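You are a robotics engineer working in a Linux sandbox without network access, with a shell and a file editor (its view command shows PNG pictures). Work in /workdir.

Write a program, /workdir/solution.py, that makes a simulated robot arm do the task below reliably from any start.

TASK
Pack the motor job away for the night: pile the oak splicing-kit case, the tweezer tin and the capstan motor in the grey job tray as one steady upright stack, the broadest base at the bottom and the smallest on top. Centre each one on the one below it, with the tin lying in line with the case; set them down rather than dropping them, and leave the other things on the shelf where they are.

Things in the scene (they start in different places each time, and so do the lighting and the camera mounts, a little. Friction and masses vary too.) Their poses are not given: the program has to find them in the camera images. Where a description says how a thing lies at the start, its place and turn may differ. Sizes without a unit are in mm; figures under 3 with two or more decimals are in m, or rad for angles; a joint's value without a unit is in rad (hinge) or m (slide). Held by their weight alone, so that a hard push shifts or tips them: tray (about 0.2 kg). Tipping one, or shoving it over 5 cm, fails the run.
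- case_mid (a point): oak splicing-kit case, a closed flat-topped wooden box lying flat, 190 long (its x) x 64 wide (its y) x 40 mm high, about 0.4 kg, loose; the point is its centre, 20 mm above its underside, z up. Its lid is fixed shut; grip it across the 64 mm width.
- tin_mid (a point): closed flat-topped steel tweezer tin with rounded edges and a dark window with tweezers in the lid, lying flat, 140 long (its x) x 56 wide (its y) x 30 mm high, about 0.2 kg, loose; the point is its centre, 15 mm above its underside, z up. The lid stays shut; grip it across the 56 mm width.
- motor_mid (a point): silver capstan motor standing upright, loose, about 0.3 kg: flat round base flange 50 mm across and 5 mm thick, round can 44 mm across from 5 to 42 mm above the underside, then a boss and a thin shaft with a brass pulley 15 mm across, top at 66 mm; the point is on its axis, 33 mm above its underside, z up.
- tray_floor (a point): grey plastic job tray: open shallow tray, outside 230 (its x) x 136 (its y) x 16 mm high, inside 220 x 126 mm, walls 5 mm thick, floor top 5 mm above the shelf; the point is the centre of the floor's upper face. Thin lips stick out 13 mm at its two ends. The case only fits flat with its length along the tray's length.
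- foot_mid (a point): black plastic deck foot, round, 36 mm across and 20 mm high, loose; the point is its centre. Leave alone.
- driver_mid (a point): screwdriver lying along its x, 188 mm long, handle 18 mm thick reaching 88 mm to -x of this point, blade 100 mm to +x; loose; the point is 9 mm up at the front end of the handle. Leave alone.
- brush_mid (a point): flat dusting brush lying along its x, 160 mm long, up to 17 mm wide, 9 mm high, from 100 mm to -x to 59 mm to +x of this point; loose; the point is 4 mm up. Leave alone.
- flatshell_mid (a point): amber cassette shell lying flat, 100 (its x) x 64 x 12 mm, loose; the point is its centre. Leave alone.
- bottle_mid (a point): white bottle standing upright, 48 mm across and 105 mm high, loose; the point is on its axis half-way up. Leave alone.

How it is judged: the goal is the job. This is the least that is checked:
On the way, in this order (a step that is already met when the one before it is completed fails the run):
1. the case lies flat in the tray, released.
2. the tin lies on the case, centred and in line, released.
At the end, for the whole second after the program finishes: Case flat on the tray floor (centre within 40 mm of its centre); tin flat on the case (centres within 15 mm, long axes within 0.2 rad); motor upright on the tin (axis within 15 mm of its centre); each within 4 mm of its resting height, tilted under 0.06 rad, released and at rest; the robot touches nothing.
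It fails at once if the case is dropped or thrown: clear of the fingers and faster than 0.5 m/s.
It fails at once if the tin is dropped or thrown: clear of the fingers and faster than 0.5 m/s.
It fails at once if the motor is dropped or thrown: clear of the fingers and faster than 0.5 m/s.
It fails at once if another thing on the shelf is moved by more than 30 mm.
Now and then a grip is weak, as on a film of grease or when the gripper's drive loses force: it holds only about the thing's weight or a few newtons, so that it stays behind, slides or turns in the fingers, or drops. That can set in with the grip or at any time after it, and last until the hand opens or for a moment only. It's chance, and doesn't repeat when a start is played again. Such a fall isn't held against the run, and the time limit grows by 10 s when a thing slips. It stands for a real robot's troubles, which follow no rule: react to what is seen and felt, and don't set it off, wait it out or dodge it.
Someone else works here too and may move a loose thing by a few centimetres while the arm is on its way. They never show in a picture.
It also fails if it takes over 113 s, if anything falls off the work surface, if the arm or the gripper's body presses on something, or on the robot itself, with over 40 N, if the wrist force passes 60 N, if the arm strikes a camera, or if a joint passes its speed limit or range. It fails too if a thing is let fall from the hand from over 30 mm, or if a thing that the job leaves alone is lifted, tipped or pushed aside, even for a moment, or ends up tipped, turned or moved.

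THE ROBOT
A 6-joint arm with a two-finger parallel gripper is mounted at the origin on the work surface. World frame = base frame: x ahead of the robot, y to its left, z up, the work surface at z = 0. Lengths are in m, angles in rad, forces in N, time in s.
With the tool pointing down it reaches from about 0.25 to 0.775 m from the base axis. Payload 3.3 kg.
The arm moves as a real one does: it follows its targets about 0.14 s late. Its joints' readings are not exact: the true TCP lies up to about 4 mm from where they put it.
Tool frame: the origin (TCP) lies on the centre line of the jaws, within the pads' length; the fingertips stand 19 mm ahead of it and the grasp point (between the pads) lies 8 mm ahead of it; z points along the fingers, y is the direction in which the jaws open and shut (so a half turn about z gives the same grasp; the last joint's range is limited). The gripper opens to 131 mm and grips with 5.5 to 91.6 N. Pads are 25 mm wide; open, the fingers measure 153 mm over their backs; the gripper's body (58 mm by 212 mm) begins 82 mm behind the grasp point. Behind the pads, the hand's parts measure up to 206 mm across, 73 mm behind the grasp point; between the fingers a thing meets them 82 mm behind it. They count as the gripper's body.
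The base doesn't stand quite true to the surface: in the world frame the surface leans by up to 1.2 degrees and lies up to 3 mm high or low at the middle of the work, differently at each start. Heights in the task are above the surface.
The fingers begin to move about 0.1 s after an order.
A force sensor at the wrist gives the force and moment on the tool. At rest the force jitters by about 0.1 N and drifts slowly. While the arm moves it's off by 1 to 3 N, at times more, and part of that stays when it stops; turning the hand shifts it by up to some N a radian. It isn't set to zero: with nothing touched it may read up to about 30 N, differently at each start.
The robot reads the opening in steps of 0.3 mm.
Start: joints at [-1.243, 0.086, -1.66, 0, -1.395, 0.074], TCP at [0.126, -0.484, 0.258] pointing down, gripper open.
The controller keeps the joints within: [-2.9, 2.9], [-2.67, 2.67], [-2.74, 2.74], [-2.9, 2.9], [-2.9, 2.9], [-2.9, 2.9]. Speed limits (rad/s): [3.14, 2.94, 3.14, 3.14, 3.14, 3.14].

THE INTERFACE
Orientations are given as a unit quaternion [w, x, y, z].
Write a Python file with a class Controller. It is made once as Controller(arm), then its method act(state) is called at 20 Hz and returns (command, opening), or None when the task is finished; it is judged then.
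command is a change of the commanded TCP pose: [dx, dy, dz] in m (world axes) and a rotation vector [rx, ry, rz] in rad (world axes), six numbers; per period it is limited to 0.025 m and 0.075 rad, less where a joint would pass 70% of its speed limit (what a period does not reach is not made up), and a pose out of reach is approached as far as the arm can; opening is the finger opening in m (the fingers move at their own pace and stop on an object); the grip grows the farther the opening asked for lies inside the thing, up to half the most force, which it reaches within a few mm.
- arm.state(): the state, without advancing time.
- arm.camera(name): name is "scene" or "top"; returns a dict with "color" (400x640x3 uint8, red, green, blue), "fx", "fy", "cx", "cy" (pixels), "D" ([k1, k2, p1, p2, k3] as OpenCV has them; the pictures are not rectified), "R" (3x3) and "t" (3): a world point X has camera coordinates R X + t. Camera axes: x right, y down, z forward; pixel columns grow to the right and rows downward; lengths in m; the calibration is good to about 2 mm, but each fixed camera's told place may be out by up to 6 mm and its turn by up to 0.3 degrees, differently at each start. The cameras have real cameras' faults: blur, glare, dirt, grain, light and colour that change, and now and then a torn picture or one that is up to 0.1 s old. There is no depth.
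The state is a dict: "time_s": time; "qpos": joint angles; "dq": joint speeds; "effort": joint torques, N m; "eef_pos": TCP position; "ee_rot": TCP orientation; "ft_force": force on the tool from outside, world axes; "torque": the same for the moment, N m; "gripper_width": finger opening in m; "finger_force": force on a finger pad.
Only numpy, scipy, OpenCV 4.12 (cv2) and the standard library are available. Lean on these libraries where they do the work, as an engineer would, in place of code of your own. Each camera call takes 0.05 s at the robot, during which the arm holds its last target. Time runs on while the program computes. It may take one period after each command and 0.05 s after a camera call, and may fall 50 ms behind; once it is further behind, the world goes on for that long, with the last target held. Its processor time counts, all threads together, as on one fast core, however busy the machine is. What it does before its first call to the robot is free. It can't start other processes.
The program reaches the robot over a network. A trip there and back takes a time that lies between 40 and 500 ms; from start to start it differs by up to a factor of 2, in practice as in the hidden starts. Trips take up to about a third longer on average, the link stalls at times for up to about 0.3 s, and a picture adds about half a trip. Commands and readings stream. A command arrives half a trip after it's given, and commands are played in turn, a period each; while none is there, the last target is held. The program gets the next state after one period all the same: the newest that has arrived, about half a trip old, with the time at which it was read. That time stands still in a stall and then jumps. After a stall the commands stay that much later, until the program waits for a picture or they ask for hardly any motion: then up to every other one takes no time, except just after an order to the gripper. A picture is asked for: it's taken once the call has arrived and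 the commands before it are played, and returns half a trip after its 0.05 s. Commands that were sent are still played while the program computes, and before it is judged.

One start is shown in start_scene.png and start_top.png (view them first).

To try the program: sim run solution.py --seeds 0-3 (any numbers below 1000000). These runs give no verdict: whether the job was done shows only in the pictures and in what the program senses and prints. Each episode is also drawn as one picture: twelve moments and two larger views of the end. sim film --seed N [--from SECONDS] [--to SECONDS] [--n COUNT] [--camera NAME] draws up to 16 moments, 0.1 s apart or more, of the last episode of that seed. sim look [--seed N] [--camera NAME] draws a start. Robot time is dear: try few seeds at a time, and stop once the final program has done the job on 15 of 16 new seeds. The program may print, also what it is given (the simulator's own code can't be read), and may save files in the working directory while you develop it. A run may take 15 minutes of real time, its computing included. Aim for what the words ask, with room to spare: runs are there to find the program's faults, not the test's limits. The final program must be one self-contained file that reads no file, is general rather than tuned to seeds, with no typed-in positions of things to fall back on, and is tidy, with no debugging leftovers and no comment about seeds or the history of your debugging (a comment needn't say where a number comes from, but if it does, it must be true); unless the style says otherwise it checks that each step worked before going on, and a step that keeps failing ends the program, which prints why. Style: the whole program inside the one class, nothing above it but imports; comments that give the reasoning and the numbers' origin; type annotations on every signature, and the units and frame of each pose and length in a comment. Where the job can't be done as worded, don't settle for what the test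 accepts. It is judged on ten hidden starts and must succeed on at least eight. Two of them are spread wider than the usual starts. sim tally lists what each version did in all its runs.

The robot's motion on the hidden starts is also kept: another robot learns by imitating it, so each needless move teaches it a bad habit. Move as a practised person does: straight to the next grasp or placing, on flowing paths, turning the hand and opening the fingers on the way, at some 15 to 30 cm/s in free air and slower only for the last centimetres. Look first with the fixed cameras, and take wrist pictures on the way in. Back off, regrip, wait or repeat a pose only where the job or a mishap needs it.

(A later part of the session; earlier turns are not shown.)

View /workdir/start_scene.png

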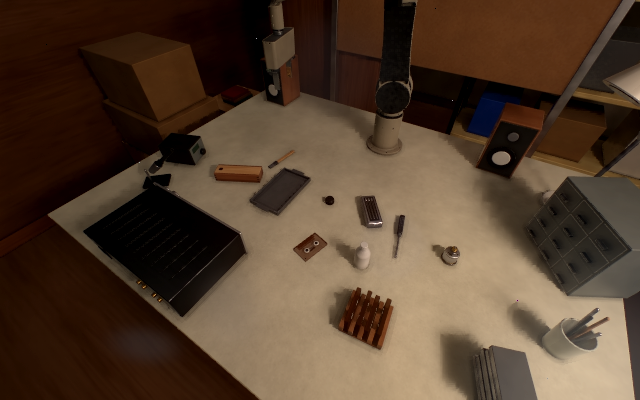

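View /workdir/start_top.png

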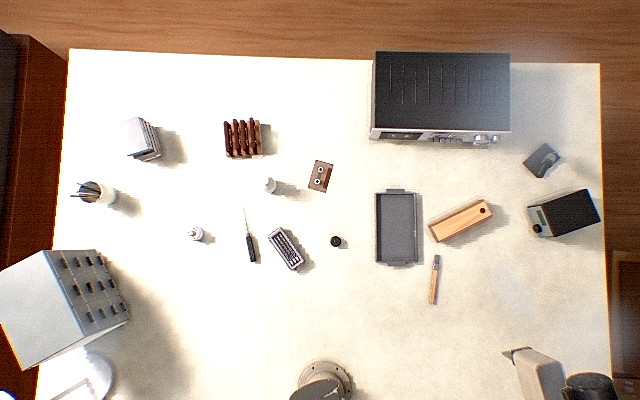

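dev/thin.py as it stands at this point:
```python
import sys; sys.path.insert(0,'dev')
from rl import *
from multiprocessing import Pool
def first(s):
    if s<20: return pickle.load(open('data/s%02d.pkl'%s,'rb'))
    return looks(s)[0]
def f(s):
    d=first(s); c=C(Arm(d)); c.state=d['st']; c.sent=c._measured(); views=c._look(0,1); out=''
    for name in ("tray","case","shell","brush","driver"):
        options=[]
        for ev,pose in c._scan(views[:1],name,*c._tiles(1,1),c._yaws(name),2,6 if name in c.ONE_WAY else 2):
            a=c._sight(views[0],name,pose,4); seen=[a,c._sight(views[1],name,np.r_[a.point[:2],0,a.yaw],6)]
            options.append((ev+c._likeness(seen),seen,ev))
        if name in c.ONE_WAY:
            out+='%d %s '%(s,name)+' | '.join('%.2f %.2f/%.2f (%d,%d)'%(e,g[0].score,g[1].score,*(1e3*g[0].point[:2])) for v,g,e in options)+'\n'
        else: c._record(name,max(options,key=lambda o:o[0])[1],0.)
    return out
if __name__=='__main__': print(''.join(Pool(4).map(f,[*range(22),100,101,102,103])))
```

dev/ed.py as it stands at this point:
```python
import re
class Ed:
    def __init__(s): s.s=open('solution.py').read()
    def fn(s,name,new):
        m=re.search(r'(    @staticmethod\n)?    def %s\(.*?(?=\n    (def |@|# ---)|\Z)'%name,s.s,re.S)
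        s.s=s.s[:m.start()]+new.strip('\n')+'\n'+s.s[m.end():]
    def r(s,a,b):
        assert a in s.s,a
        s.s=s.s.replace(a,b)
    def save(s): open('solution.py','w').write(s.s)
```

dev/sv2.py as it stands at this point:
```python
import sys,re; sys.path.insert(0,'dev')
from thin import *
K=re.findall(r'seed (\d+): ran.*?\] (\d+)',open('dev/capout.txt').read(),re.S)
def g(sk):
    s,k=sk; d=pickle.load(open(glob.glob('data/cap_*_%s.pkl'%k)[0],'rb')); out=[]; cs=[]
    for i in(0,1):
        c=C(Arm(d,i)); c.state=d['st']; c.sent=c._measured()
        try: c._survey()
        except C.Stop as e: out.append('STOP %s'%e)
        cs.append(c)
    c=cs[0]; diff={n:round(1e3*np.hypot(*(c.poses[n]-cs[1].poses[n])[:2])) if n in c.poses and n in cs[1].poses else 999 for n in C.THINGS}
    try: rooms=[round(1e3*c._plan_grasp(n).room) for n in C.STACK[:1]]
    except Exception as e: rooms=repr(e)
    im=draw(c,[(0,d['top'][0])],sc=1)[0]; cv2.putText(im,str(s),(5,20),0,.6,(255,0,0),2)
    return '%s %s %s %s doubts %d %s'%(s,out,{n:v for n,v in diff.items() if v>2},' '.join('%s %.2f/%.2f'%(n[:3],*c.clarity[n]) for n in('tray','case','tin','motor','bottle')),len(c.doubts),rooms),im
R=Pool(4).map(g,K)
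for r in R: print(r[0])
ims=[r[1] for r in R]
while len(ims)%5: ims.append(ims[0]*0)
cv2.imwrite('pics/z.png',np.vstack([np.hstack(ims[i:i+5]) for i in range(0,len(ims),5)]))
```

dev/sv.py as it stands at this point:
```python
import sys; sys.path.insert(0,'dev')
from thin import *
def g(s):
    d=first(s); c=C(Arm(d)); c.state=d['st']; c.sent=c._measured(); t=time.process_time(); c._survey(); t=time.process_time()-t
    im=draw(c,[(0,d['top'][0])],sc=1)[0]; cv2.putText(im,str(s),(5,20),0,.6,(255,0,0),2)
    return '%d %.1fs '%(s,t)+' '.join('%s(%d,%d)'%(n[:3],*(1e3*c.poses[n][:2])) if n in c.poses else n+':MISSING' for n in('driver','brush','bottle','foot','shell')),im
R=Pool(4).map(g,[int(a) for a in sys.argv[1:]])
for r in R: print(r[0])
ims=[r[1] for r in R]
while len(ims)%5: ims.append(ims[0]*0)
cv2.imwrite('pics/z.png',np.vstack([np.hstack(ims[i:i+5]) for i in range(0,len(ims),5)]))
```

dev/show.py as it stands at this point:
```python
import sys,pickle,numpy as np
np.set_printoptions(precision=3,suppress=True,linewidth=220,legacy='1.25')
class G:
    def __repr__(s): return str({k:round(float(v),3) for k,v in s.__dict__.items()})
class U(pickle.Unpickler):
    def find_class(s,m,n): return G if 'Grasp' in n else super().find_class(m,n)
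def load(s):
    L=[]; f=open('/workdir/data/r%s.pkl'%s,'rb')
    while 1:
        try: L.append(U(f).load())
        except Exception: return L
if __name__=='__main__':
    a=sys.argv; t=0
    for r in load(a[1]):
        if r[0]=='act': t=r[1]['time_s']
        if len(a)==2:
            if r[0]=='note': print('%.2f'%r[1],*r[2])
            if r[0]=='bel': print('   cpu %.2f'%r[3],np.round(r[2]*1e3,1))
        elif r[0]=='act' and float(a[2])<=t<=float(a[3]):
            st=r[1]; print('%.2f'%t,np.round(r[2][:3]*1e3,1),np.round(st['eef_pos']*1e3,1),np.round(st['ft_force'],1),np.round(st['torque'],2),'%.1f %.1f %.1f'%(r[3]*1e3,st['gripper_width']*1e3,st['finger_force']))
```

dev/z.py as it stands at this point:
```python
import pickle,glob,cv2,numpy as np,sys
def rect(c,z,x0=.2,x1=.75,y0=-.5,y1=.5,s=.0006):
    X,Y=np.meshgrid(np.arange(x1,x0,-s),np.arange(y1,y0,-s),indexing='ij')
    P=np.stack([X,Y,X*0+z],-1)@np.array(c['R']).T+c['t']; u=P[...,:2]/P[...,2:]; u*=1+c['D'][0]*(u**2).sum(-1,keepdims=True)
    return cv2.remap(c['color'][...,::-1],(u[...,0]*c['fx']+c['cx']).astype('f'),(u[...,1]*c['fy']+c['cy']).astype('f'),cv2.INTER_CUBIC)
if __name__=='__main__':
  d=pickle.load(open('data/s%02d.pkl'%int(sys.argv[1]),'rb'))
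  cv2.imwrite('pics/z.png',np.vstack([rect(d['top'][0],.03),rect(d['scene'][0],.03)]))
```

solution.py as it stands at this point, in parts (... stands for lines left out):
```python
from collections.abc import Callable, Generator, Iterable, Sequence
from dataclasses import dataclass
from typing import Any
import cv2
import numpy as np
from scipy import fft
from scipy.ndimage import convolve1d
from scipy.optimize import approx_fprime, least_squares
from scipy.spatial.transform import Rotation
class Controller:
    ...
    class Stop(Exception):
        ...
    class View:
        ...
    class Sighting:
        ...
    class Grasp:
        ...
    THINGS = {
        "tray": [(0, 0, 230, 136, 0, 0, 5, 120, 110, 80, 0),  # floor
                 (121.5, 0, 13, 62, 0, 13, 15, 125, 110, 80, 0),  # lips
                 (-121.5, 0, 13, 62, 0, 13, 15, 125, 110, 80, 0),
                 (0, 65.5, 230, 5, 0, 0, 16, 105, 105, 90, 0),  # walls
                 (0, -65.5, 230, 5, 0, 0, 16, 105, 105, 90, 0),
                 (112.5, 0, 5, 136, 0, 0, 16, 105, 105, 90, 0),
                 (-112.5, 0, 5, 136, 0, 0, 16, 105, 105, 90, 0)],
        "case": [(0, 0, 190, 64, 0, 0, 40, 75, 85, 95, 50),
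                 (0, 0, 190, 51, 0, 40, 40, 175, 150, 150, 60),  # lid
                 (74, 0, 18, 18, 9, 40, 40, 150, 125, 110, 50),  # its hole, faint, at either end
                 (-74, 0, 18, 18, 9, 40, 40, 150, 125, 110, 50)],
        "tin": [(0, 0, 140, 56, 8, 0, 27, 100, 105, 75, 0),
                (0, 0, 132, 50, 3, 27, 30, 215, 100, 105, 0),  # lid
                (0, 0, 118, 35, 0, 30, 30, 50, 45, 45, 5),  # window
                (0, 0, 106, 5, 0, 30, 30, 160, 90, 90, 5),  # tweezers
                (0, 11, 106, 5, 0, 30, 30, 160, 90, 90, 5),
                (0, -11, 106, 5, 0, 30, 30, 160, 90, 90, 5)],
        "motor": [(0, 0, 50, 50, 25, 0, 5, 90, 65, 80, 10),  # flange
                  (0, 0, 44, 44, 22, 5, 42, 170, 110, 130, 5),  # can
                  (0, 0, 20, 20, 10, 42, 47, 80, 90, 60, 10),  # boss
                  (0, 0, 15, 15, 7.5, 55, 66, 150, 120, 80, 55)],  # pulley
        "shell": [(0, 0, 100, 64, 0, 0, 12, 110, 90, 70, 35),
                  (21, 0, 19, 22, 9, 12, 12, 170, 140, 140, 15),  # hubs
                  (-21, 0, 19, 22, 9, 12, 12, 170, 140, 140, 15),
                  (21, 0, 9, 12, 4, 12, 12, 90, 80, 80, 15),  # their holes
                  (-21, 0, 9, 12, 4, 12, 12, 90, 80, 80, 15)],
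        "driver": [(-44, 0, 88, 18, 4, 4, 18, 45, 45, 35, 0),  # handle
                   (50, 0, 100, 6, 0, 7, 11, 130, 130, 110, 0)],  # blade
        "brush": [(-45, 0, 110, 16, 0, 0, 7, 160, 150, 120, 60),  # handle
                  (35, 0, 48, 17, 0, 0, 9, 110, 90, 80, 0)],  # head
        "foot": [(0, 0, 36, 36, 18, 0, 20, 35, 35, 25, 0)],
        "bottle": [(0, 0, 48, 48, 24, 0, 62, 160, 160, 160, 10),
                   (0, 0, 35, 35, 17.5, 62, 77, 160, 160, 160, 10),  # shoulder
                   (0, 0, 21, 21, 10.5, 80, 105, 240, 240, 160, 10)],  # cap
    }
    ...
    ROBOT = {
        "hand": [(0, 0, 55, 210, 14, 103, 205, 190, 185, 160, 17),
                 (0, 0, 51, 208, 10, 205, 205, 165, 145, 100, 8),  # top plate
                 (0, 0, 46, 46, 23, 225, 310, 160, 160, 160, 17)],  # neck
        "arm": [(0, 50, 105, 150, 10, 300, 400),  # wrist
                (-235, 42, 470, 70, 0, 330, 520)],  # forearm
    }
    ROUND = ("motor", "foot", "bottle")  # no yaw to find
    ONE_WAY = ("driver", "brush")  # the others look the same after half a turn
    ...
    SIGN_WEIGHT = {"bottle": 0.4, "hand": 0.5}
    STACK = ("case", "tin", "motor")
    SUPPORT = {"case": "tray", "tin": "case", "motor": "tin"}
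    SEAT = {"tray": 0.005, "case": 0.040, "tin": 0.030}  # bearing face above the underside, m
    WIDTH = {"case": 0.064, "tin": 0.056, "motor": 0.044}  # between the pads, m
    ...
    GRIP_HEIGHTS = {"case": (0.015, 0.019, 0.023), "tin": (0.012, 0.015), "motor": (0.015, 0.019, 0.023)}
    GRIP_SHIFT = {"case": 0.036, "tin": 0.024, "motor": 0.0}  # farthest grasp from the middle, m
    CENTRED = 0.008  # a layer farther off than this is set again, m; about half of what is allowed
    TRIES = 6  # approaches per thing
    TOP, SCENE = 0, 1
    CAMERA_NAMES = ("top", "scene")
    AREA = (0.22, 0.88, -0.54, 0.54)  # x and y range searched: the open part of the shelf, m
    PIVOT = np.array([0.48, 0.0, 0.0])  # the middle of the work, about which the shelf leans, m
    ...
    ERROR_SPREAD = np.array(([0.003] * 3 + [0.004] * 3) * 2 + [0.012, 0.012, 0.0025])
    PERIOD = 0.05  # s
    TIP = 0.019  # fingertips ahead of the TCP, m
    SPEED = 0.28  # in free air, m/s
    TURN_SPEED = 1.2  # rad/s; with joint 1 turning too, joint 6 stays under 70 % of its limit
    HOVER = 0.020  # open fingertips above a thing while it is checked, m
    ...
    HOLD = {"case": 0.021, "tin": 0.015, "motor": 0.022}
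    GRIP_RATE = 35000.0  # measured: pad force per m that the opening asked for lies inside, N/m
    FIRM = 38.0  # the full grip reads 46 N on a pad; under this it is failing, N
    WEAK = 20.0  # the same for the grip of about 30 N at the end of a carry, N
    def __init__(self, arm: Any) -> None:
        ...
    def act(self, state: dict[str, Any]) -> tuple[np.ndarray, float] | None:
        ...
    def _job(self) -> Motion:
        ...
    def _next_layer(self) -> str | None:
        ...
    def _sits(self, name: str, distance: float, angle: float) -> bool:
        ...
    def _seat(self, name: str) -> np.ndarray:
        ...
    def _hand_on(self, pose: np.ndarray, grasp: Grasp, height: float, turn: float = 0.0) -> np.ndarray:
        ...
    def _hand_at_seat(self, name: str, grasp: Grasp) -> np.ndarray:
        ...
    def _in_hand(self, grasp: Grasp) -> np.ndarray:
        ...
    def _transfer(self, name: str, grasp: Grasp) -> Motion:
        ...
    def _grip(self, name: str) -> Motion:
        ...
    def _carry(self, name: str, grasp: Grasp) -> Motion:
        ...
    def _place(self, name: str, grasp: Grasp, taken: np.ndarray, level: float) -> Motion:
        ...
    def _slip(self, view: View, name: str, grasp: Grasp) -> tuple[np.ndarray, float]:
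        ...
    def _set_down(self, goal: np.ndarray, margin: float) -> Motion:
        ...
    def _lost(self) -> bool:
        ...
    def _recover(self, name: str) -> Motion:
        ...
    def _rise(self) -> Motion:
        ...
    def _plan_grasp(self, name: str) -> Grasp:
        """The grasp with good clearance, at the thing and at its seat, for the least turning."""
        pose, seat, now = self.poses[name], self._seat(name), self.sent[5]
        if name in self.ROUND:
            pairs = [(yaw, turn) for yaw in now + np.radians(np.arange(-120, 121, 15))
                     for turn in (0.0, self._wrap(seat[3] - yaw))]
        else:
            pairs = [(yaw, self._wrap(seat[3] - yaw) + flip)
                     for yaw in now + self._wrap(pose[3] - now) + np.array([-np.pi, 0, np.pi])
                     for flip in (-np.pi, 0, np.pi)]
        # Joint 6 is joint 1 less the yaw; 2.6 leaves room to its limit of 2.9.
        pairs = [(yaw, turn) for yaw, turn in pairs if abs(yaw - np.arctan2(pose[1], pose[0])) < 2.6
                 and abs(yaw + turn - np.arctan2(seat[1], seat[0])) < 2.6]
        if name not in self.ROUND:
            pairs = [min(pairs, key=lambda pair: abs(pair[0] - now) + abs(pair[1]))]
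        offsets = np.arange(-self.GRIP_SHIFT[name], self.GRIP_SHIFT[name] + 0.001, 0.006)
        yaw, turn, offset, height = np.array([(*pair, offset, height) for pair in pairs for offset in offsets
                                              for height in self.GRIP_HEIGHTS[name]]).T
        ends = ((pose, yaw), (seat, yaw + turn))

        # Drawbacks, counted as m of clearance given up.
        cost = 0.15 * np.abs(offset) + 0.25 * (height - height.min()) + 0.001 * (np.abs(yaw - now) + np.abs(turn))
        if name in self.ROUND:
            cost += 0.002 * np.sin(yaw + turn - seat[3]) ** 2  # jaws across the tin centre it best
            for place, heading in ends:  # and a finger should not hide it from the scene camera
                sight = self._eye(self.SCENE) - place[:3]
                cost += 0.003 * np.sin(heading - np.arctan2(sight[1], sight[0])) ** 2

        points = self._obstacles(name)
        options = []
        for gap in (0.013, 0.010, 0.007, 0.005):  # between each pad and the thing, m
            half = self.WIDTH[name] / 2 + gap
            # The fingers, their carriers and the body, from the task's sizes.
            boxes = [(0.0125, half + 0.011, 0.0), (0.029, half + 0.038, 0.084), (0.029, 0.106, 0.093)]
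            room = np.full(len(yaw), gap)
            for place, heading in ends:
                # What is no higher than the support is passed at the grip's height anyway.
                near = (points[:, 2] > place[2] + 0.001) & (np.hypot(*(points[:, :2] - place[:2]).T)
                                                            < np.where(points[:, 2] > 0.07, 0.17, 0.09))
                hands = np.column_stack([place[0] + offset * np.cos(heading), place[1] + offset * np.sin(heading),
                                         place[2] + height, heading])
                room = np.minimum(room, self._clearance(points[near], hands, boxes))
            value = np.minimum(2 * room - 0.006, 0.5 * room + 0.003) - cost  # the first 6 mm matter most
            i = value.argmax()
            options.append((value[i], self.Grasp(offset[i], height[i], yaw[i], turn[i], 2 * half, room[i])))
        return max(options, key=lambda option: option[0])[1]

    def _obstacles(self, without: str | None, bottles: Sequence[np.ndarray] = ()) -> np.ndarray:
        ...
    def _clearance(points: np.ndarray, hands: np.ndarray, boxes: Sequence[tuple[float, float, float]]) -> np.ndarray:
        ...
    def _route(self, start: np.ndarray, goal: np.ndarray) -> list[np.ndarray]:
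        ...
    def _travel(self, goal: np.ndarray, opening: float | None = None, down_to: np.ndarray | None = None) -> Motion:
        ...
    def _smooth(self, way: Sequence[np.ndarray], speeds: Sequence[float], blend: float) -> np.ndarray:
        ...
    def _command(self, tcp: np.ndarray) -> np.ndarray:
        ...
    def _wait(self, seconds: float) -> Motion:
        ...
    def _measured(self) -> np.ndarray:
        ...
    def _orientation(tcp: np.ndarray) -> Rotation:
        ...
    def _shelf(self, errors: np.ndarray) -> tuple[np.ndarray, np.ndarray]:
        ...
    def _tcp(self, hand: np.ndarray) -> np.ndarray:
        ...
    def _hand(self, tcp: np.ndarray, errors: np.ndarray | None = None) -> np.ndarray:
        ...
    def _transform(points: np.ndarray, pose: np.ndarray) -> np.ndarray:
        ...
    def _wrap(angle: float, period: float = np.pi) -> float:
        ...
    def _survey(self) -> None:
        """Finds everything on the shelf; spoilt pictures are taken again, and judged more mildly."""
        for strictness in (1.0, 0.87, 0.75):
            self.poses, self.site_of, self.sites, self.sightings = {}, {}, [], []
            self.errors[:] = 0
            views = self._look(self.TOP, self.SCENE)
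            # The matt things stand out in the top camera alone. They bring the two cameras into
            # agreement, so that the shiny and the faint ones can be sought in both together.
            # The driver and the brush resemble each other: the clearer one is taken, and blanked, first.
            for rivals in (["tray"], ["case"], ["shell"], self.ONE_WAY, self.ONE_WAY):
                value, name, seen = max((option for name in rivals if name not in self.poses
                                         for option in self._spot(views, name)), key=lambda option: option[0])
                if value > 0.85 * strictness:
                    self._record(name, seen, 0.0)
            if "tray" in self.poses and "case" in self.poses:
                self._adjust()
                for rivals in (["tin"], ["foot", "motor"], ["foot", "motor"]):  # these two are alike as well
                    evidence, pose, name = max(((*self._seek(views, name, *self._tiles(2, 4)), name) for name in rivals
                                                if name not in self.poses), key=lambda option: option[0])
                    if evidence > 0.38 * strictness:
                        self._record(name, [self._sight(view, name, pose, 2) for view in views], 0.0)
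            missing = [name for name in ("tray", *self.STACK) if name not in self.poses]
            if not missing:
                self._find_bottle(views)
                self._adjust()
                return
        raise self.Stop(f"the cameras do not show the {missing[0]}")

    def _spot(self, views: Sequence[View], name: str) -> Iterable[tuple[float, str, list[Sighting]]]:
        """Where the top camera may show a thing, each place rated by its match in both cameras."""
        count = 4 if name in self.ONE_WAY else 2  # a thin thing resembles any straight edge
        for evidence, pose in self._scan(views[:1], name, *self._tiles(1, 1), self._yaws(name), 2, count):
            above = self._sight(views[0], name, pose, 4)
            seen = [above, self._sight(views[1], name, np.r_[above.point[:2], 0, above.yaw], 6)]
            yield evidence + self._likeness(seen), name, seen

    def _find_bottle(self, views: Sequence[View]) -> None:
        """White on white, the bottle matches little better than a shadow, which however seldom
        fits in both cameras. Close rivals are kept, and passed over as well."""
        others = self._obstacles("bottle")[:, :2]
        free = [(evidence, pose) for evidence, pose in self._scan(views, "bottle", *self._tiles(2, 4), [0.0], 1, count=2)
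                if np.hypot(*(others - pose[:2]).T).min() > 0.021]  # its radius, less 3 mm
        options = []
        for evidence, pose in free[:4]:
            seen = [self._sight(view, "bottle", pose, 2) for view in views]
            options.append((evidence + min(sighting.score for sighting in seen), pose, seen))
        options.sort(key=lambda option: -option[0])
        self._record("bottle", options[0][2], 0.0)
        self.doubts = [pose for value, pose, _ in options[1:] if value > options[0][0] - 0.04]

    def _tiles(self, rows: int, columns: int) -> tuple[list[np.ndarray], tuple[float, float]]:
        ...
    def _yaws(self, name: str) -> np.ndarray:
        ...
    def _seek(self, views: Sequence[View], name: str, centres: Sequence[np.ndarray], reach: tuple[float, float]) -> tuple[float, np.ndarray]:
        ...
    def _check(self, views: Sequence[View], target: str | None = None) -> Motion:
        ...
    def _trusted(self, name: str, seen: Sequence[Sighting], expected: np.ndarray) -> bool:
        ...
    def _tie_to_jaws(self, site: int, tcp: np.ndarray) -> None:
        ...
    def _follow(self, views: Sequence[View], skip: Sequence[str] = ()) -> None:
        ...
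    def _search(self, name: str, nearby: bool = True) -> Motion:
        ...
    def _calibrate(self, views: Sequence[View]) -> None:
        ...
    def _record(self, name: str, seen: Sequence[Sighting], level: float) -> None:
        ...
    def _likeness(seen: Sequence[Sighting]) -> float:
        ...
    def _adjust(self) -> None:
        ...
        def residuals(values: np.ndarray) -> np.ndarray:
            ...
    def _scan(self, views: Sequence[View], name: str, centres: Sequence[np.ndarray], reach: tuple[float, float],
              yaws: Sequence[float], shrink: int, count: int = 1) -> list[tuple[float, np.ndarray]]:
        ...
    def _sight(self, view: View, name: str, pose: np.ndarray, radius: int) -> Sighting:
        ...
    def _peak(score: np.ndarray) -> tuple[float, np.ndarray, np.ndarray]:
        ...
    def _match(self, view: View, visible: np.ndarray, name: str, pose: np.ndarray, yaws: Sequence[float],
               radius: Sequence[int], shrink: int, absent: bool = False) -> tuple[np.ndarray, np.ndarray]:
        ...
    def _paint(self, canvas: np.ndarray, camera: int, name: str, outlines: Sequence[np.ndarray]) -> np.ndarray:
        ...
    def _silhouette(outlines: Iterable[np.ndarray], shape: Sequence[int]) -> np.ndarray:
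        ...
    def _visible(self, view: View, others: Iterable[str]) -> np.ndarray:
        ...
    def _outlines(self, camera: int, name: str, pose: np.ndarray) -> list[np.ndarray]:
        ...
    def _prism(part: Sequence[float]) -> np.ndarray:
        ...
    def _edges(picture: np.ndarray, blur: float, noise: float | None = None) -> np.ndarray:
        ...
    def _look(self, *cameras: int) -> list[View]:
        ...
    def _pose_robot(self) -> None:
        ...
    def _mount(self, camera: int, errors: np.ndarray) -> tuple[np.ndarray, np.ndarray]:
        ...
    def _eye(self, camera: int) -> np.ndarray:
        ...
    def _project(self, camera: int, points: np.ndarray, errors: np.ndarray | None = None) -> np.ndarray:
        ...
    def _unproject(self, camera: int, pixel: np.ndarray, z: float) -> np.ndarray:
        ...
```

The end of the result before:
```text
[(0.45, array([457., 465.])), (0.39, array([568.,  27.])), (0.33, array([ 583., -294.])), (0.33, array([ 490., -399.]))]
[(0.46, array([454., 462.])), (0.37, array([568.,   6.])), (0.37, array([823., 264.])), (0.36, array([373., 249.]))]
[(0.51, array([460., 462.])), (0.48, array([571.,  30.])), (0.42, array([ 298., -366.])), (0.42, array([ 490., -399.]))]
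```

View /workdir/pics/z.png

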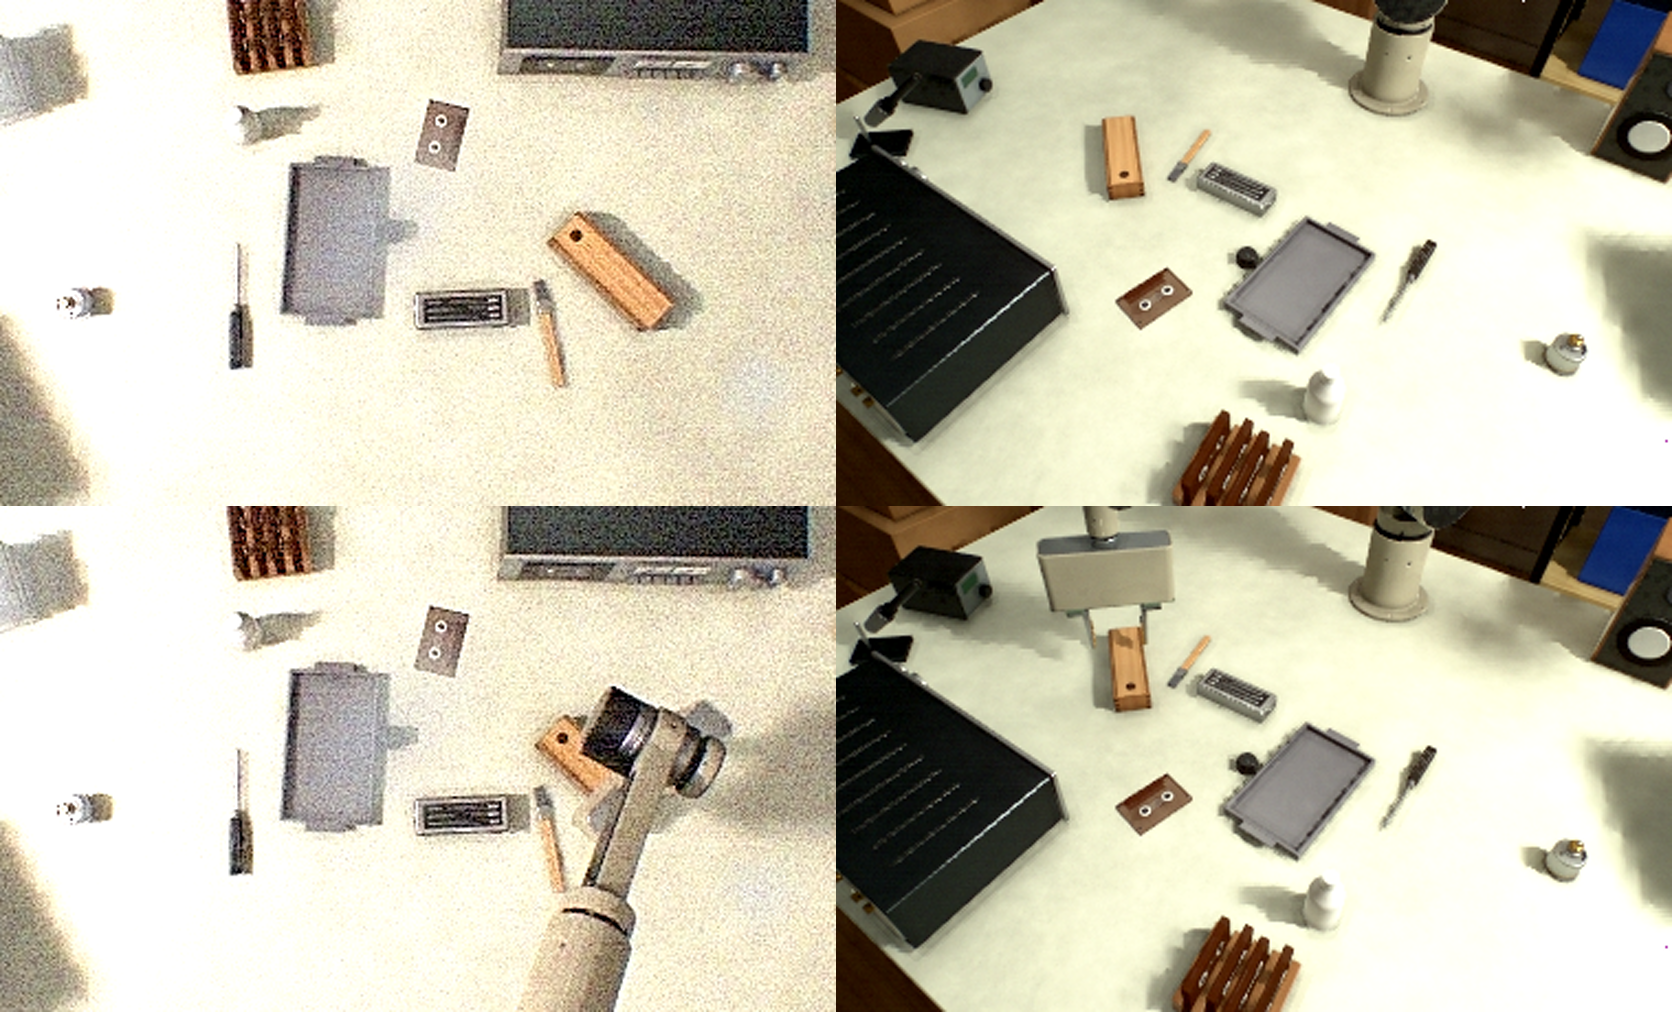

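```bash
cd /workdir && export OPENBLAS_NUM_THREADS=1; cat > dev/mf.py <<'P'
import sys,re; sys.path.insert(0,'dev')
from thin import *
def g(s):
    d=pickle.load(open(s,'rb')) if isinstance(s,str) else first(s)
    c=C(Arm(d)); c.state=d['st']; c.sent=c._measured(); c._survey(); v=c._look(0,1)
    for n in('foot','motor','bottle'): c.poses.pop(n,None)
    p=c._scan(v,'motor',*c._tiles(2,4),[0.],1,2); far=[e for e,q in p if np.hypot(*(q-p[0][1])[:2])>.02]
    return '%.2f/%.2f'%(p[0][0],far[0])
print(Pool(4).map(g,[*range(22),100,101,102,103,203,402]+glob.glob('data/cap_*')))
P
python3 dev/mf.py
```

```text
['0.63/0.32', '0.52/0.35', '0.46/0.33', '0.57/0.34', '0.53/0.37', '0.59/0.30', '0.49/0.35', '0.55/0.31', '0.50/0.32', '0.54/0.33', '0.49/0.34', '0.52/0.27', '0.47/0.34', '0.57/0.31', '0.64/0.31', '0.56/0.30', '0.53/0.32', '0.47/0.29', '0.58/0.35', '0.54/0.30', '0.51/0.34', '0.53/0.33', '0.54/0.33', '0.48/0.31', '0.52/0.33', '0.53/0.32', '0.43/0.31', '0.47/0.29', '0.37/0.29', '0.53/0.31', '0.44/0.40', '0.46/0.34', '0.60/0.32', '0.51/0.32', '0.58/0.35', '0.58/0.33', '0.50/0.33', '0.56/0.34', '0.54/0.34', '0.54/0.31', '0.50/0.36', '0.56/0.33', '0.57/0.31', '0.60/0.33', '0.52/0.30', '0.61/0.33', '0.54/0.30', '0.61/0.34', '0.50/0.36', '0.57/0.33', '0.53/0.34', '0.47/0.32', '0.57/0.33', '0.43/0.31', '0.39/0.30', '0.43/0.34', '0.55/0.33', '0.57/0.37']
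```

```bash
cd /workdir && export OPENBLAS_NUM_THREADS=1; python3 - <<'P'
import sys; sys.path.insert(0,'dev')
from ed import Ed
e=Ed()
e.r('''                    evidence, pose, name = max(((*self._seek(views, name, *self._tiles(2, 4)), name) for name in rivals
                                                if name not in self.poses), key=lambda option: option[0])
''','''                    evidence, pose, name = max(((*self._places(views, name)[0], name) for name in rivals
                                                if name not in self.poses), key=lambda option: option[0])
''')
e.r('''    def _find_bottle(''','''    def _places(self, views: Sequence[View], name: str) -> list[tuple[float, np.ndarray]]:
        """Evidence and poses (shelf frame) for a thing anywhere on the shelf, the best first."""
        if name in self.STACK:
            return [self._seek(views, name, *self._tiles(2, 4))]
        # A plain round thing is easily mimicked by a shadow, which lies too near its owner for one to stand there.
        others, room = self._obstacles(name)[:, :2], self.parts[name][0][2] / 2000 - 0.003  # its radius less 3 mm, m
        return [(evidence, pose) for evidence, pose in self._scan(views, name, *self._tiles(2, 4), [0.0], 1, count=2)
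                if np.hypot(*(others - pose[:2]).T).min() > room]

    def _find_bottle(''')
a=e.s.index('        others = self._obstacles("bottle")[:, :2]\n'); b=e.s.index('        options = []\n',a)
e.s=e.s[:a]+e.s[b:]
e.r('for evidence, pose in free[:4]:','for evidence, pose in self._places(views, "bottle")[:4]:')
e.r('''        # A plain round thing is easily mimicked by a shadow, which lies too near its owner for one to stand there.
''','''        # Shadows mimic a plain round thing, but many lie so near their owner that it could not stand there.
''')
e.save()
P
python3 dev/sv2.py | cut -c1-110 | grep -v '\[\] {}'; python3 dev/sv.py $(seq 0 21) 100 101 102 103 203 402 | cut -d' ' -f1,5,6 | paste - - - -; sed -n '/def _places/,/def _tiles/p' solution.py
```

```text
0 bot(717,228) foo(373,-123)	1 bot(654,164) foo(453,39)	2 bot(697,164) foo(429,-43)	3 bot(638,188) foo(540,-11)
4 bot(635,166) foo(395,-22)	5 bot(647,158) foo(473,1)	6 bot(634,233) foo(454,53)	7 bot(780,114) foo(622,77)
8 bot(682,170) foo(473,16)	9 bot(637,166) foo(414,-11)	10 bot(693,163) foo(496,6)	11 bot(679,174) foo(483,32)
12 bot(627,241) foo(419,8)	13 bot(715,164) foo(538,-24)	14 bot(706,195) foo(701,-80)	15 bot(686,179) foo(520,-2)
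16 bot(695,206) foo(509,0)	17 bot(673,211) foo(449,21)	18 bot(670,177) foo(447,-6)	19 bot(654,229) foo(547,15)
20 bot(699,184) foo(467,-15)	21 bot(672,155) foo(594,-4)	100 bot(655,220) foo(514,9)	101 bot(706,202) foo(663,42)
102 bot(652,191) foo(487,16)	103 bot(643,176) foo(414,-15)	203 bot(683,209) foo(472,-9)	402 bot(718,254) foo(567,26)
    def _places(self, views: Sequence[View], name: str) -> list[tuple[float, np.ndarray]]:
        """Evidence and poses (shelf frame) for a thing anywhere on the shelf, the best first."""
        if name in self.STACK:
            return [self._seek(views, name, *self._tiles(2, 4))]
        # Shadows mimic a plain round thing, but many lie so near their owner that it could not stand there.
        others, room = self._obstacles(name)[:, :2], self.parts[name][0][2] / 2000 - 0.003  # its radius less 3 mm, m
        return [(evidence, pose) for evidence, pose in self._scan(views, name, *self._tiles(2, 4), [0.0], 1, count=2)
                if np.hypot(*(others - pose[:2]).T).min() > room]

    def _find_bottle(self, views: Sequence[View]) -> None:
        """White on white, the bottle matches little better than a shadow, which however seldom
        fits in both cameras. Close rivals are kept, and passed over as well."""
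        options = []
        for evidence, pose in self._places(views, "bottle")[:4]:
            seen = [self._sight(view, "bottle", pose, 2) for view in views]
            options.append((evidence + min(sighting.score for sighting in seen), pose, seen))
        options.sort(key=lambda option: -option[0])
        self._record("bottle", options[0][2], 0.0)
        self.doubts = [pose for value, pose, _ in options[1:] if value > options[0][0] - 0.04]

    def _tiles(self, rows: int, columns: int) -> tuple[list[np.ndarray], tuple[float, float]]:
```

```bash
cd /workdir && export OPENBLAS_NUM_THREADS=1; cp solution.py dev/pre.py; awk 'length>120{print NR": "$0}' solution.py
```

```text
206:             yield from self._travel(self._hand_on(self.poses[name], grasp, self.height[name] + self.HOVER), grasp.opening)
261:         yield from self._travel(self._hand_on(pose, grasp, self.height[name] + self.HOVER), grasp.opening, down_to=at_grasp)
538:         times = np.maximum(np.linalg.norm(legs[:, :3], axis=1) / speeds, np.linalg.norm(legs[:, 3:], axis=1) / self.TURN_SPEED)
663:         return np.zeros(1) if name in self.ROUND else np.arange(0, 2 * np.pi if name in self.ONE_WAY else np.pi, np.pi / 16)
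665:     def _seek(self, views: Sequence[View], name: str, centres: Sequence[np.ndarray], reach: tuple[float, float]) -> tuple[float, np.ndarray]:
738:                 if self._trusted(name, seen, np.r_[last[:2], pose[2:]]) and max(sighting.share for sighting in seen) > 0.5:
793:                 points = np.where(site[:, None] < 0, (point - shift) @ turn, np.column_stack([places[site], point[:, 2]]))
827:                 shifts = (self._project(view.camera, centre[:3] + knots) - self._project(view.camera, centre[:3] + [0, 0, lift])) / shrink
857:             pose[3] += turns[i] if i != 1 else step * (scores[2] - scores[0]) / (4 * score - 2 * (scores[0] + scores[2]) + 1e-9)
894:         visible, *edges = (cv2.warpAffine(layer, np.column_stack([np.eye(2), radius - corner]), window, flags=cv2.INTER_NEAREST)
904:             if name in self.STACK and support != name and support in self.poses and self.poses[support][2] < pose[2] - 0.002:
978:         return np.stack([grey_x * gain, grey_y * gain, warm_x * gain, warm_y * gain, (xx - yy) * unsigned, 2 * xy * unsigned])
992:             views.append(self.View(camera, {1: self._edges(picture, 0.6), 2: self._edges(cv2.pyrDown(picture), 0.3, 4.0)}))
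994:         if np.abs(self.state["dq"]).max() < 0.01 and np.abs((self._measured() - self.sent) * [1, 1, 1, 0.2, 0.2, 0.2]).max() > 0.004:
1022:         return cv2.projectPoints(points.reshape(-1, 3), turn, shift, self.told[camera]["K"], self.told[camera]["D"])[0][:, 0]
```

```bash
cd /workdir && export OPENBLAS_NUM_THREADS=1; python3 - <<'P'
import ast
L=open('solution.py').read().split('\n')
B={206:(' grasp.opening)','_travel('),261:(' grasp.opening, down','_travel('),538:(' np.linalg.norm(legs[:, 3:]','np.maximum('),
665:(' reach: tuple','_seek('),793:(' np.column_stack','np.where('),827:(' - self._project(view.camera, centre[:3] + [0','shifts = ('),
894:(' flags=','warpAffine('),978:(' (xx - yy)','np.stack(['),992:(' 2: self','camera, {'),1022:(' self.told[camera]["K"]','projectPoints('),
663:(' np.pi / 16','np.arange(')}
for n,(at,al) in B.items():
    l=L[n-1]; i=l.index(at); L[n-1]=l[:i]+'\n'+' '*(l.index(al)+len(al))+l[i+1:]
for n,at in {738:' and max(',904:' and self.poses[support][2]',994:' and np.abs('}.items():
    l=L[n-1]; ind=len(l)-len(l.lstrip()); l=l.replace('if ','if (',1)[:-1]+'):'; i=l.index(at); L[n-1]=l[:i]+'\n'+' '*(ind+8)+l[i+1:]
l=L[856]; l=l.replace('+= ','+= (',1)+')'; i=l.index(' else'); L[856]=l[:i]+'\n'+' '*(l.index('+= (')+4)+l[i+1:]
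s='\n'.join(L); assert ast.dump(ast.parse(s))==ast.dump(ast.parse(open('dev/pre.py').read()))
open('solution.py','w').write(s); print(max(map(len,s.split('\n'))))
P
md5sum solution.py; sim run solution.py --seeds 500-503 | grep -v printed;  sim run solution.py --seeds 504-507 | grep -v printed
```

```text
120
e9d9c995627d42cb02e327ed5f199c06  solution.py
seed 500: ran (34.18 s, 2.95 s of it while the program computed)
  peaks (forces smoothed over 0.04 s; joint_speed as a share of its limit): {'wrist_N': 19.97, 'joint_speed': 0.44}; upsets: ['case was moved 22 mm at 6.0 s']
    The grip on the case is weak; gripping again.
    Done: the case, the tin and the motor are stacked in the tray.
seed 501: ran (34.46 s, 3.21 s of it while the program computed)
  peaks (forces smoothed over 0.04 s; joint_speed as a share of its limit): {'wrist_N': 20.4, 'joint_speed': 0.3}
    Done: the case, the tin and the motor are stacked in the tray.
seed 502: ran (38.35 s, 3.29 s of it while the program computed)
  peaks (forces smoothed over 0.04 s; joint_speed as a share of its limit): {'wrist_N': 11.17, 'joint_speed': 0.28}; upsets: ['case was moved 20 mm at 5.5 s']
    Done: the case, the tin and the motor are stacked in the tray.
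seed 503: ran (29.72 s, 2.95 s of it while the program computed)
  peaks (forces smoothed over 0.04 s; joint_speed as a share of its limit): {'wrist_N': 21.85, 'joint_speed': 0.27}
    Done: the case, the tin and the motor are stacked in the tray.
seed 500 drawn, picture: /workdir/pics/film_104_500.png
seed 501 drawn, picture: /workdir/pics/film_104_501.png
seed 502 drawn, picture: /workdir/pics/film_104_502.png
seed 503 drawn, picture: /workdir/pics/film_104_503.png
4 run
seed 504: ran (36.32 s, 2.27 s of it while the program computed)
  peaks (forces smoothed over 0.04 s; joint_speed as a share of its limit): {'wrist_N': 16.04, 'joint_speed': 0.37}
    Done: the case, the tin and the motor are stacked in the tray.
seed 505: ran (34.32 s, 2.73 s of it while the program computed)
  peaks (forces smoothed over 0.04 s; joint_speed as a share of its limit): {'wrist_N': 23.87, 'joint_speed': 0.48}
    Done: the case, the tin and the motor are stacked in the tray.
seed 506: ran (30.32 s, 2.49 s of it while the program computed)
  peaks (forces smoothed over 0.04 s; joint_speed as a share of its limit): {'wrist_N': 23.79, 'joint_speed': 0.38}; upsets: ['case was moved 34 mm at 3.2 s']
    Done: the case, the tin and the motor are stacked in the tray.
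seed 507: ran (35.18 s, 4.59 s of it while the program computed)
  peaks (forces smoothed over 0.04 s; joint_speed as a share of its limit): {'wrist_N': 17.73, 'joint_speed': 0.35}
    Done: the case, the tin and the motor are stacked in the tray.
seed 504 drawn, picture: /workdir/pics/film_108_504.png
seed 505 drawn, picture: /workdir/pics/film_108_505.png
seed 506 drawn, picture: /workdir/pics/film_108_506.png
seed 507 drawn, picture: /workdir/pics/film_108_507.png
4 run
```

```bash
cd /workdir && sim run solution.py --seeds 508-511 | grep -v -e printed -e drawn;  sim run solution.py --seeds 512-515 | grep -v -e printed -e drawn; sim tally | tail -2; python3 - <<'P'
import cv2,glob,numpy as np
ims=[]
for s in range(500,516):
    im=cv2.imread(glob.glob('pics/film_*_%d.png'%s)[0])[675:,600:]
    im=cv2.resize(im[150:360,170:450],None,fx=1.75,fy=1.75,interpolation=cv2.INTER_CUBIC); im=cv2.convertScaleAbs(im,alpha=1.35)
    cv2.putText(im,str(s),(5,22),0,.7,(255,255,0),2); ims.append(im)
cv2.imwrite('pics/z.png',np.vstack([np.hstack(ims[i:i+4]) for i in range(0,16,4)]))
P
```

View /workdir/pics/z.png

```text
seed 508: ran (32.14 s, 3.14 s of it while the program computed)
  peaks (forces smoothed over 0.04 s; joint_speed as a share of its limit): {'wrist_N': 20.89, 'joint_speed': 0.27}; upsets: ['case was moved 34 mm at 4.9 s']
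    The grip on the motor is weak; gripping again.
    Done: the case, the tin and the motor are stacked in the tray.
seed 509: ran (38.76 s, 2.98 s of it while the program computed)
  peaks (forces smoothed over 0.04 s; joint_speed as a share of its limit): {'wrist_N': 19.56, 'joint_speed': 0.47}
    The grip on the tin is weak; gripping again.
    The grip on the motor is weak; gripping again.
    Done: the case, the tin and the motor are stacked in the tray.
seed 510: ran (33.24 s, 2.92 s of it while the program computed)
  peaks (forces smoothed over 0.04 s; joint_speed as a share of its limit): {'wrist_N': 22.25, 'joint_speed': 0.31}
    Done: the case, the tin and the motor are stacked in the tray.
seed 511: ran (35.58 s, 2.82 s of it while the program computed)
  peaks (forces smoothed over 0.04 s; joint_speed as a share of its limit): {'wrist_N': 17.56, 'joint_speed': 0.45}
    Done: the case, the tin and the motor are stacked in the tray.
4 run
seed 512: ran (36.52 s, 2.81 s of it while the program computed)
  peaks (forces smoothed over 0.04 s; joint_speed as a share of its limit): {'wrist_N': 17.47, 'joint_speed': 0.33}
    Done: the case, the tin and the motor are stacked in the tray.
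seed 513: ran (33.2 s, 2.86 s of it while the program computed)
  peaks (forces smoothed over 0.04 s; joint_speed as a share of its limit): {'wrist_N': 28.44, 'joint_speed': 0.39}; upsets: ['case was moved 31 mm at 4.6 s']
    Done: the case, the tin and the motor are stacked in the tray.
seed 514: ran (33.17 s, 2.75 s of it while the program computed)
  peaks (forces smoothed over 0.04 s; joint_speed as a share of its limit): {'wrist_N': 13.55, 'joint_speed': 0.31}
    Done: the case, the tin and the motor are stacked in the tray.
seed 515: ran (30.49 s, 2.59 s of it while the program computed)
  peaks (forces smoothed over 0.04 s; joint_speed as a share of its limit): {'wrist_N': 18.48, 'joint_speed': 0.43}
    Done: the case, the tin and the motor are stacked in the tray.
4 run
version 15, solution.py: 4 runs, on seeds 400-403; peak wrist force 19 N, highest fall 0 mm, largest shift of a thing to be left alone 0 mm
version 16, solution.py as it stands: 16 runs, on seeds 500-515; peak wrist force 28 N, highest fall 0 mm, largest shift of a thing to be left alone 0 mm
```

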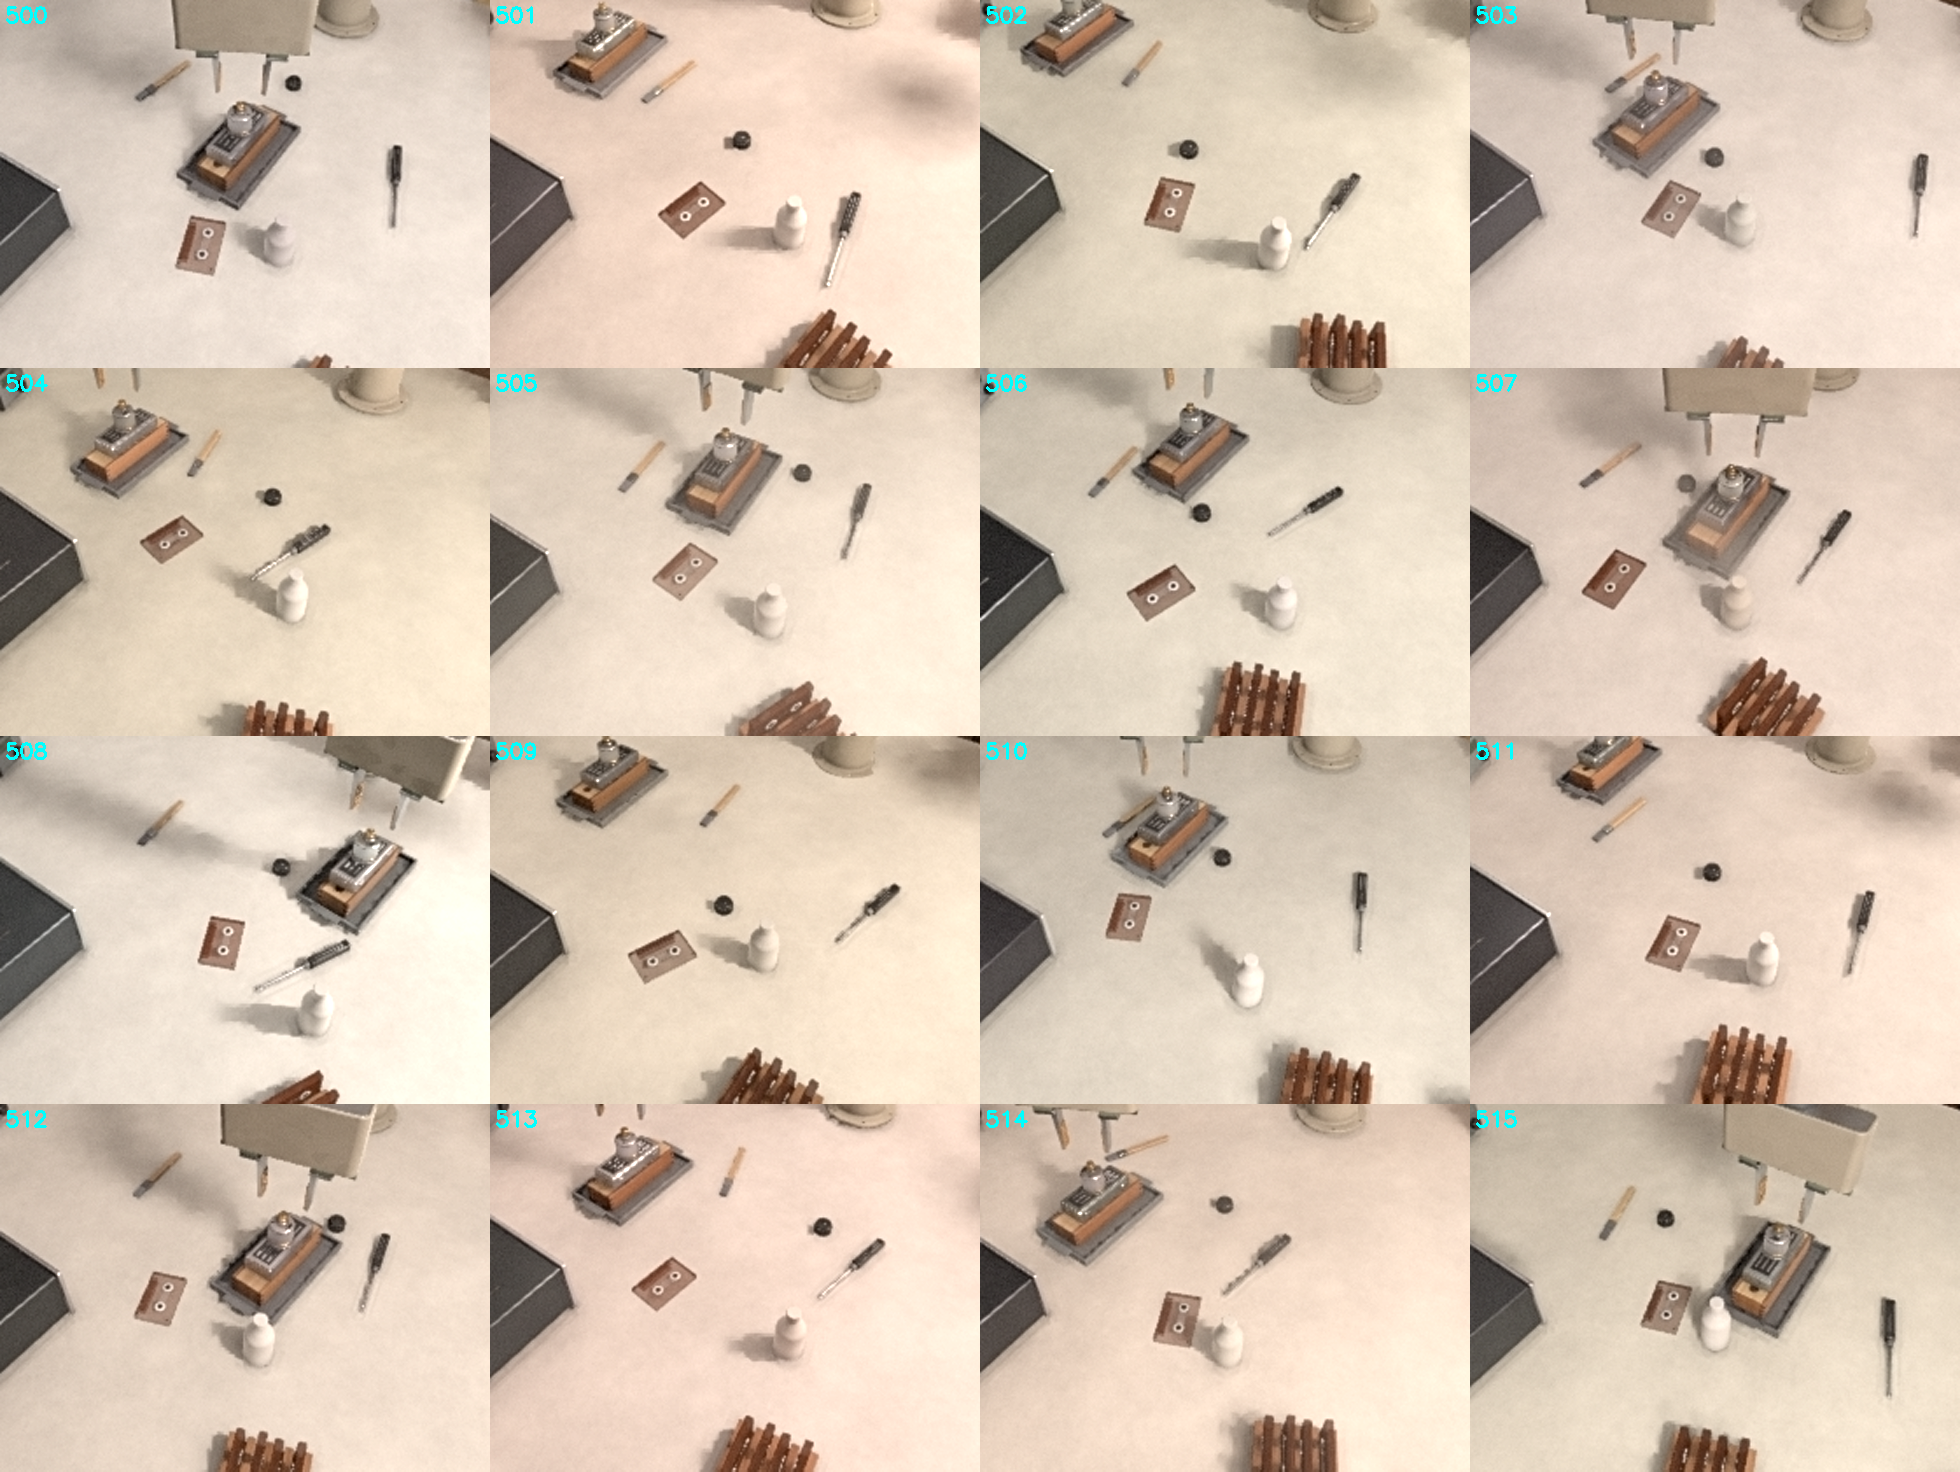

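```bash
cd /workdir && md5sum solution.py; python3 - <<'P'
import cv2,glob,numpy as np
ims=[cv2.convertScaleAbs(cv2.resize(cv2.imread(glob.glob('pics/film_*_%d.png'%s)[0])[675:,600:][90:220,160:290],None,fx=4,fy=4,interpolation=cv2.INTER_CUBIC),alpha=1.35) for s in (502,509,511)]
cv2.imwrite('pics/z.png',np.hstack(ims))
P
python3 dev/show.py 203 14.5 17 | awk '{print $1,$(NF-2),$(NF-1),$NF}' | paste - - - - -; grep -n -i -e seed -e debug -e 'open(' solution.py
```

View /workdir/pics/z.png

```text
e9d9c995627d42cb02e327ed5f199c06  solution.py
14.53 82.0 82.1 0.0	14.57 82.0 82.1 0.0	14.62 82.0 82.1 0.0	14.68 82.0 82.1 0.0	14.73 82.0 82.1 0.0
14.78 82.0 82.1 0.0	14.82 82.0 82.1 0.0	14.88 82.0 82.1 0.0	14.93 82.0 82.1 0.0	14.98 46.0 82.1 0.0
15.03 46.0 82.1 0.0	15.08 46.0 82.1 0.0	15.12 46.0 82.1 0.0	15.18 46.0 82.1 0.0	15.24 46.0 82.1 0.0
15.29 46.0 82.1 0.0	15.33 46.0 82.1 0.0	15.38 46.0 77.0 0.0	15.43 46.0 67.4 0.0	15.47 46.0 58.7 0.6
15.53 46.0 55.8 45.8	15.58 46.0 55.8 45.8	15.64 46.0 55.8 45.8	15.69 82.0 55.8 35.3	15.74 82.0 55.8 20.7
15.79 82.0 55.8 19.4	15.81 82.0 55.8 19.3	15.85 82.0 55.8 19.2	15.93 82.0 55.8 19.2	15.99 82.0 55.8 19.2
16.04 82.0 55.8 19.2	16.09 46.0 59.8 0.0	16.13 46.0 67.1 0.0	16.19 46.0 77.0 0.0	16.24 46.0 80.4 0.0
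16.29 46.0 81.5 0.0	16.33 46.0 81.8 0.0	16.38 46.0 81.8 0.0	16.40 46.0 82.1 0.0	16.45 46.0 82.1 0.0
16.53 46.0 70.8 0.0	16.58 46.0 60.3 0.0	16.64 46.0 55.8 45.8	16.68 46.0 55.8 45.8	16.68 46.0 55.8 45.8
16.68 46.0 55.8 45.8	16.68 46.0 55.8 45.8	16.88 46.0 55.8 45.8	16.94 46.0 55.8 45.8	16.97 46.0 55.8 45.8
```

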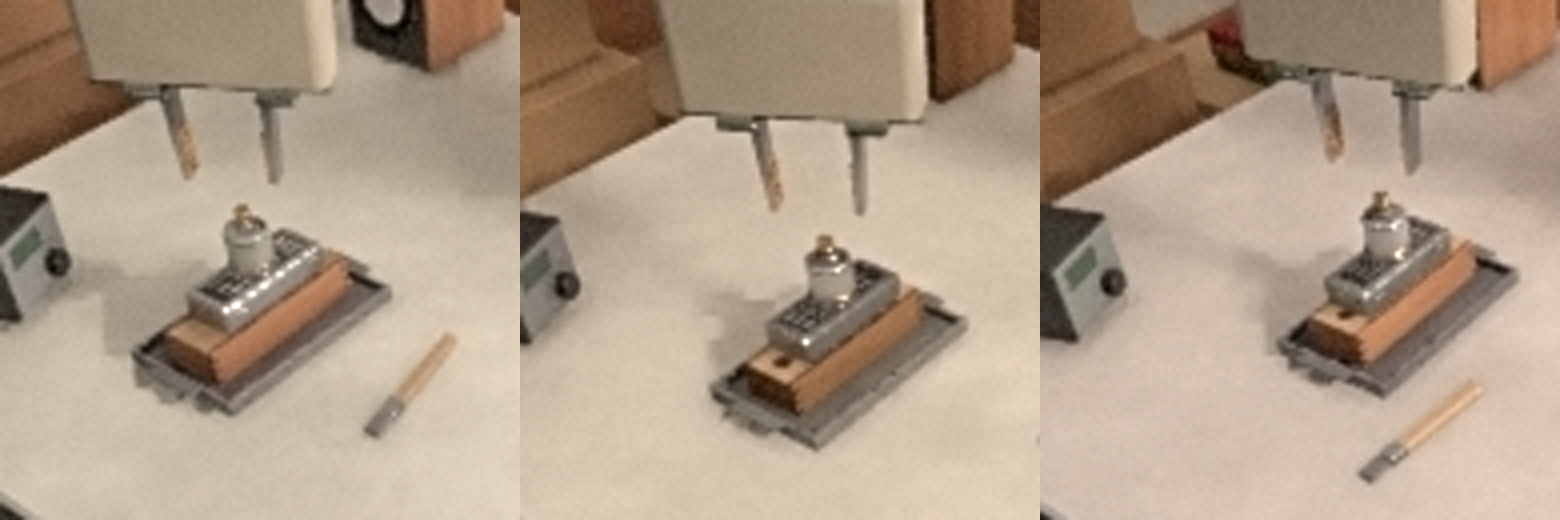

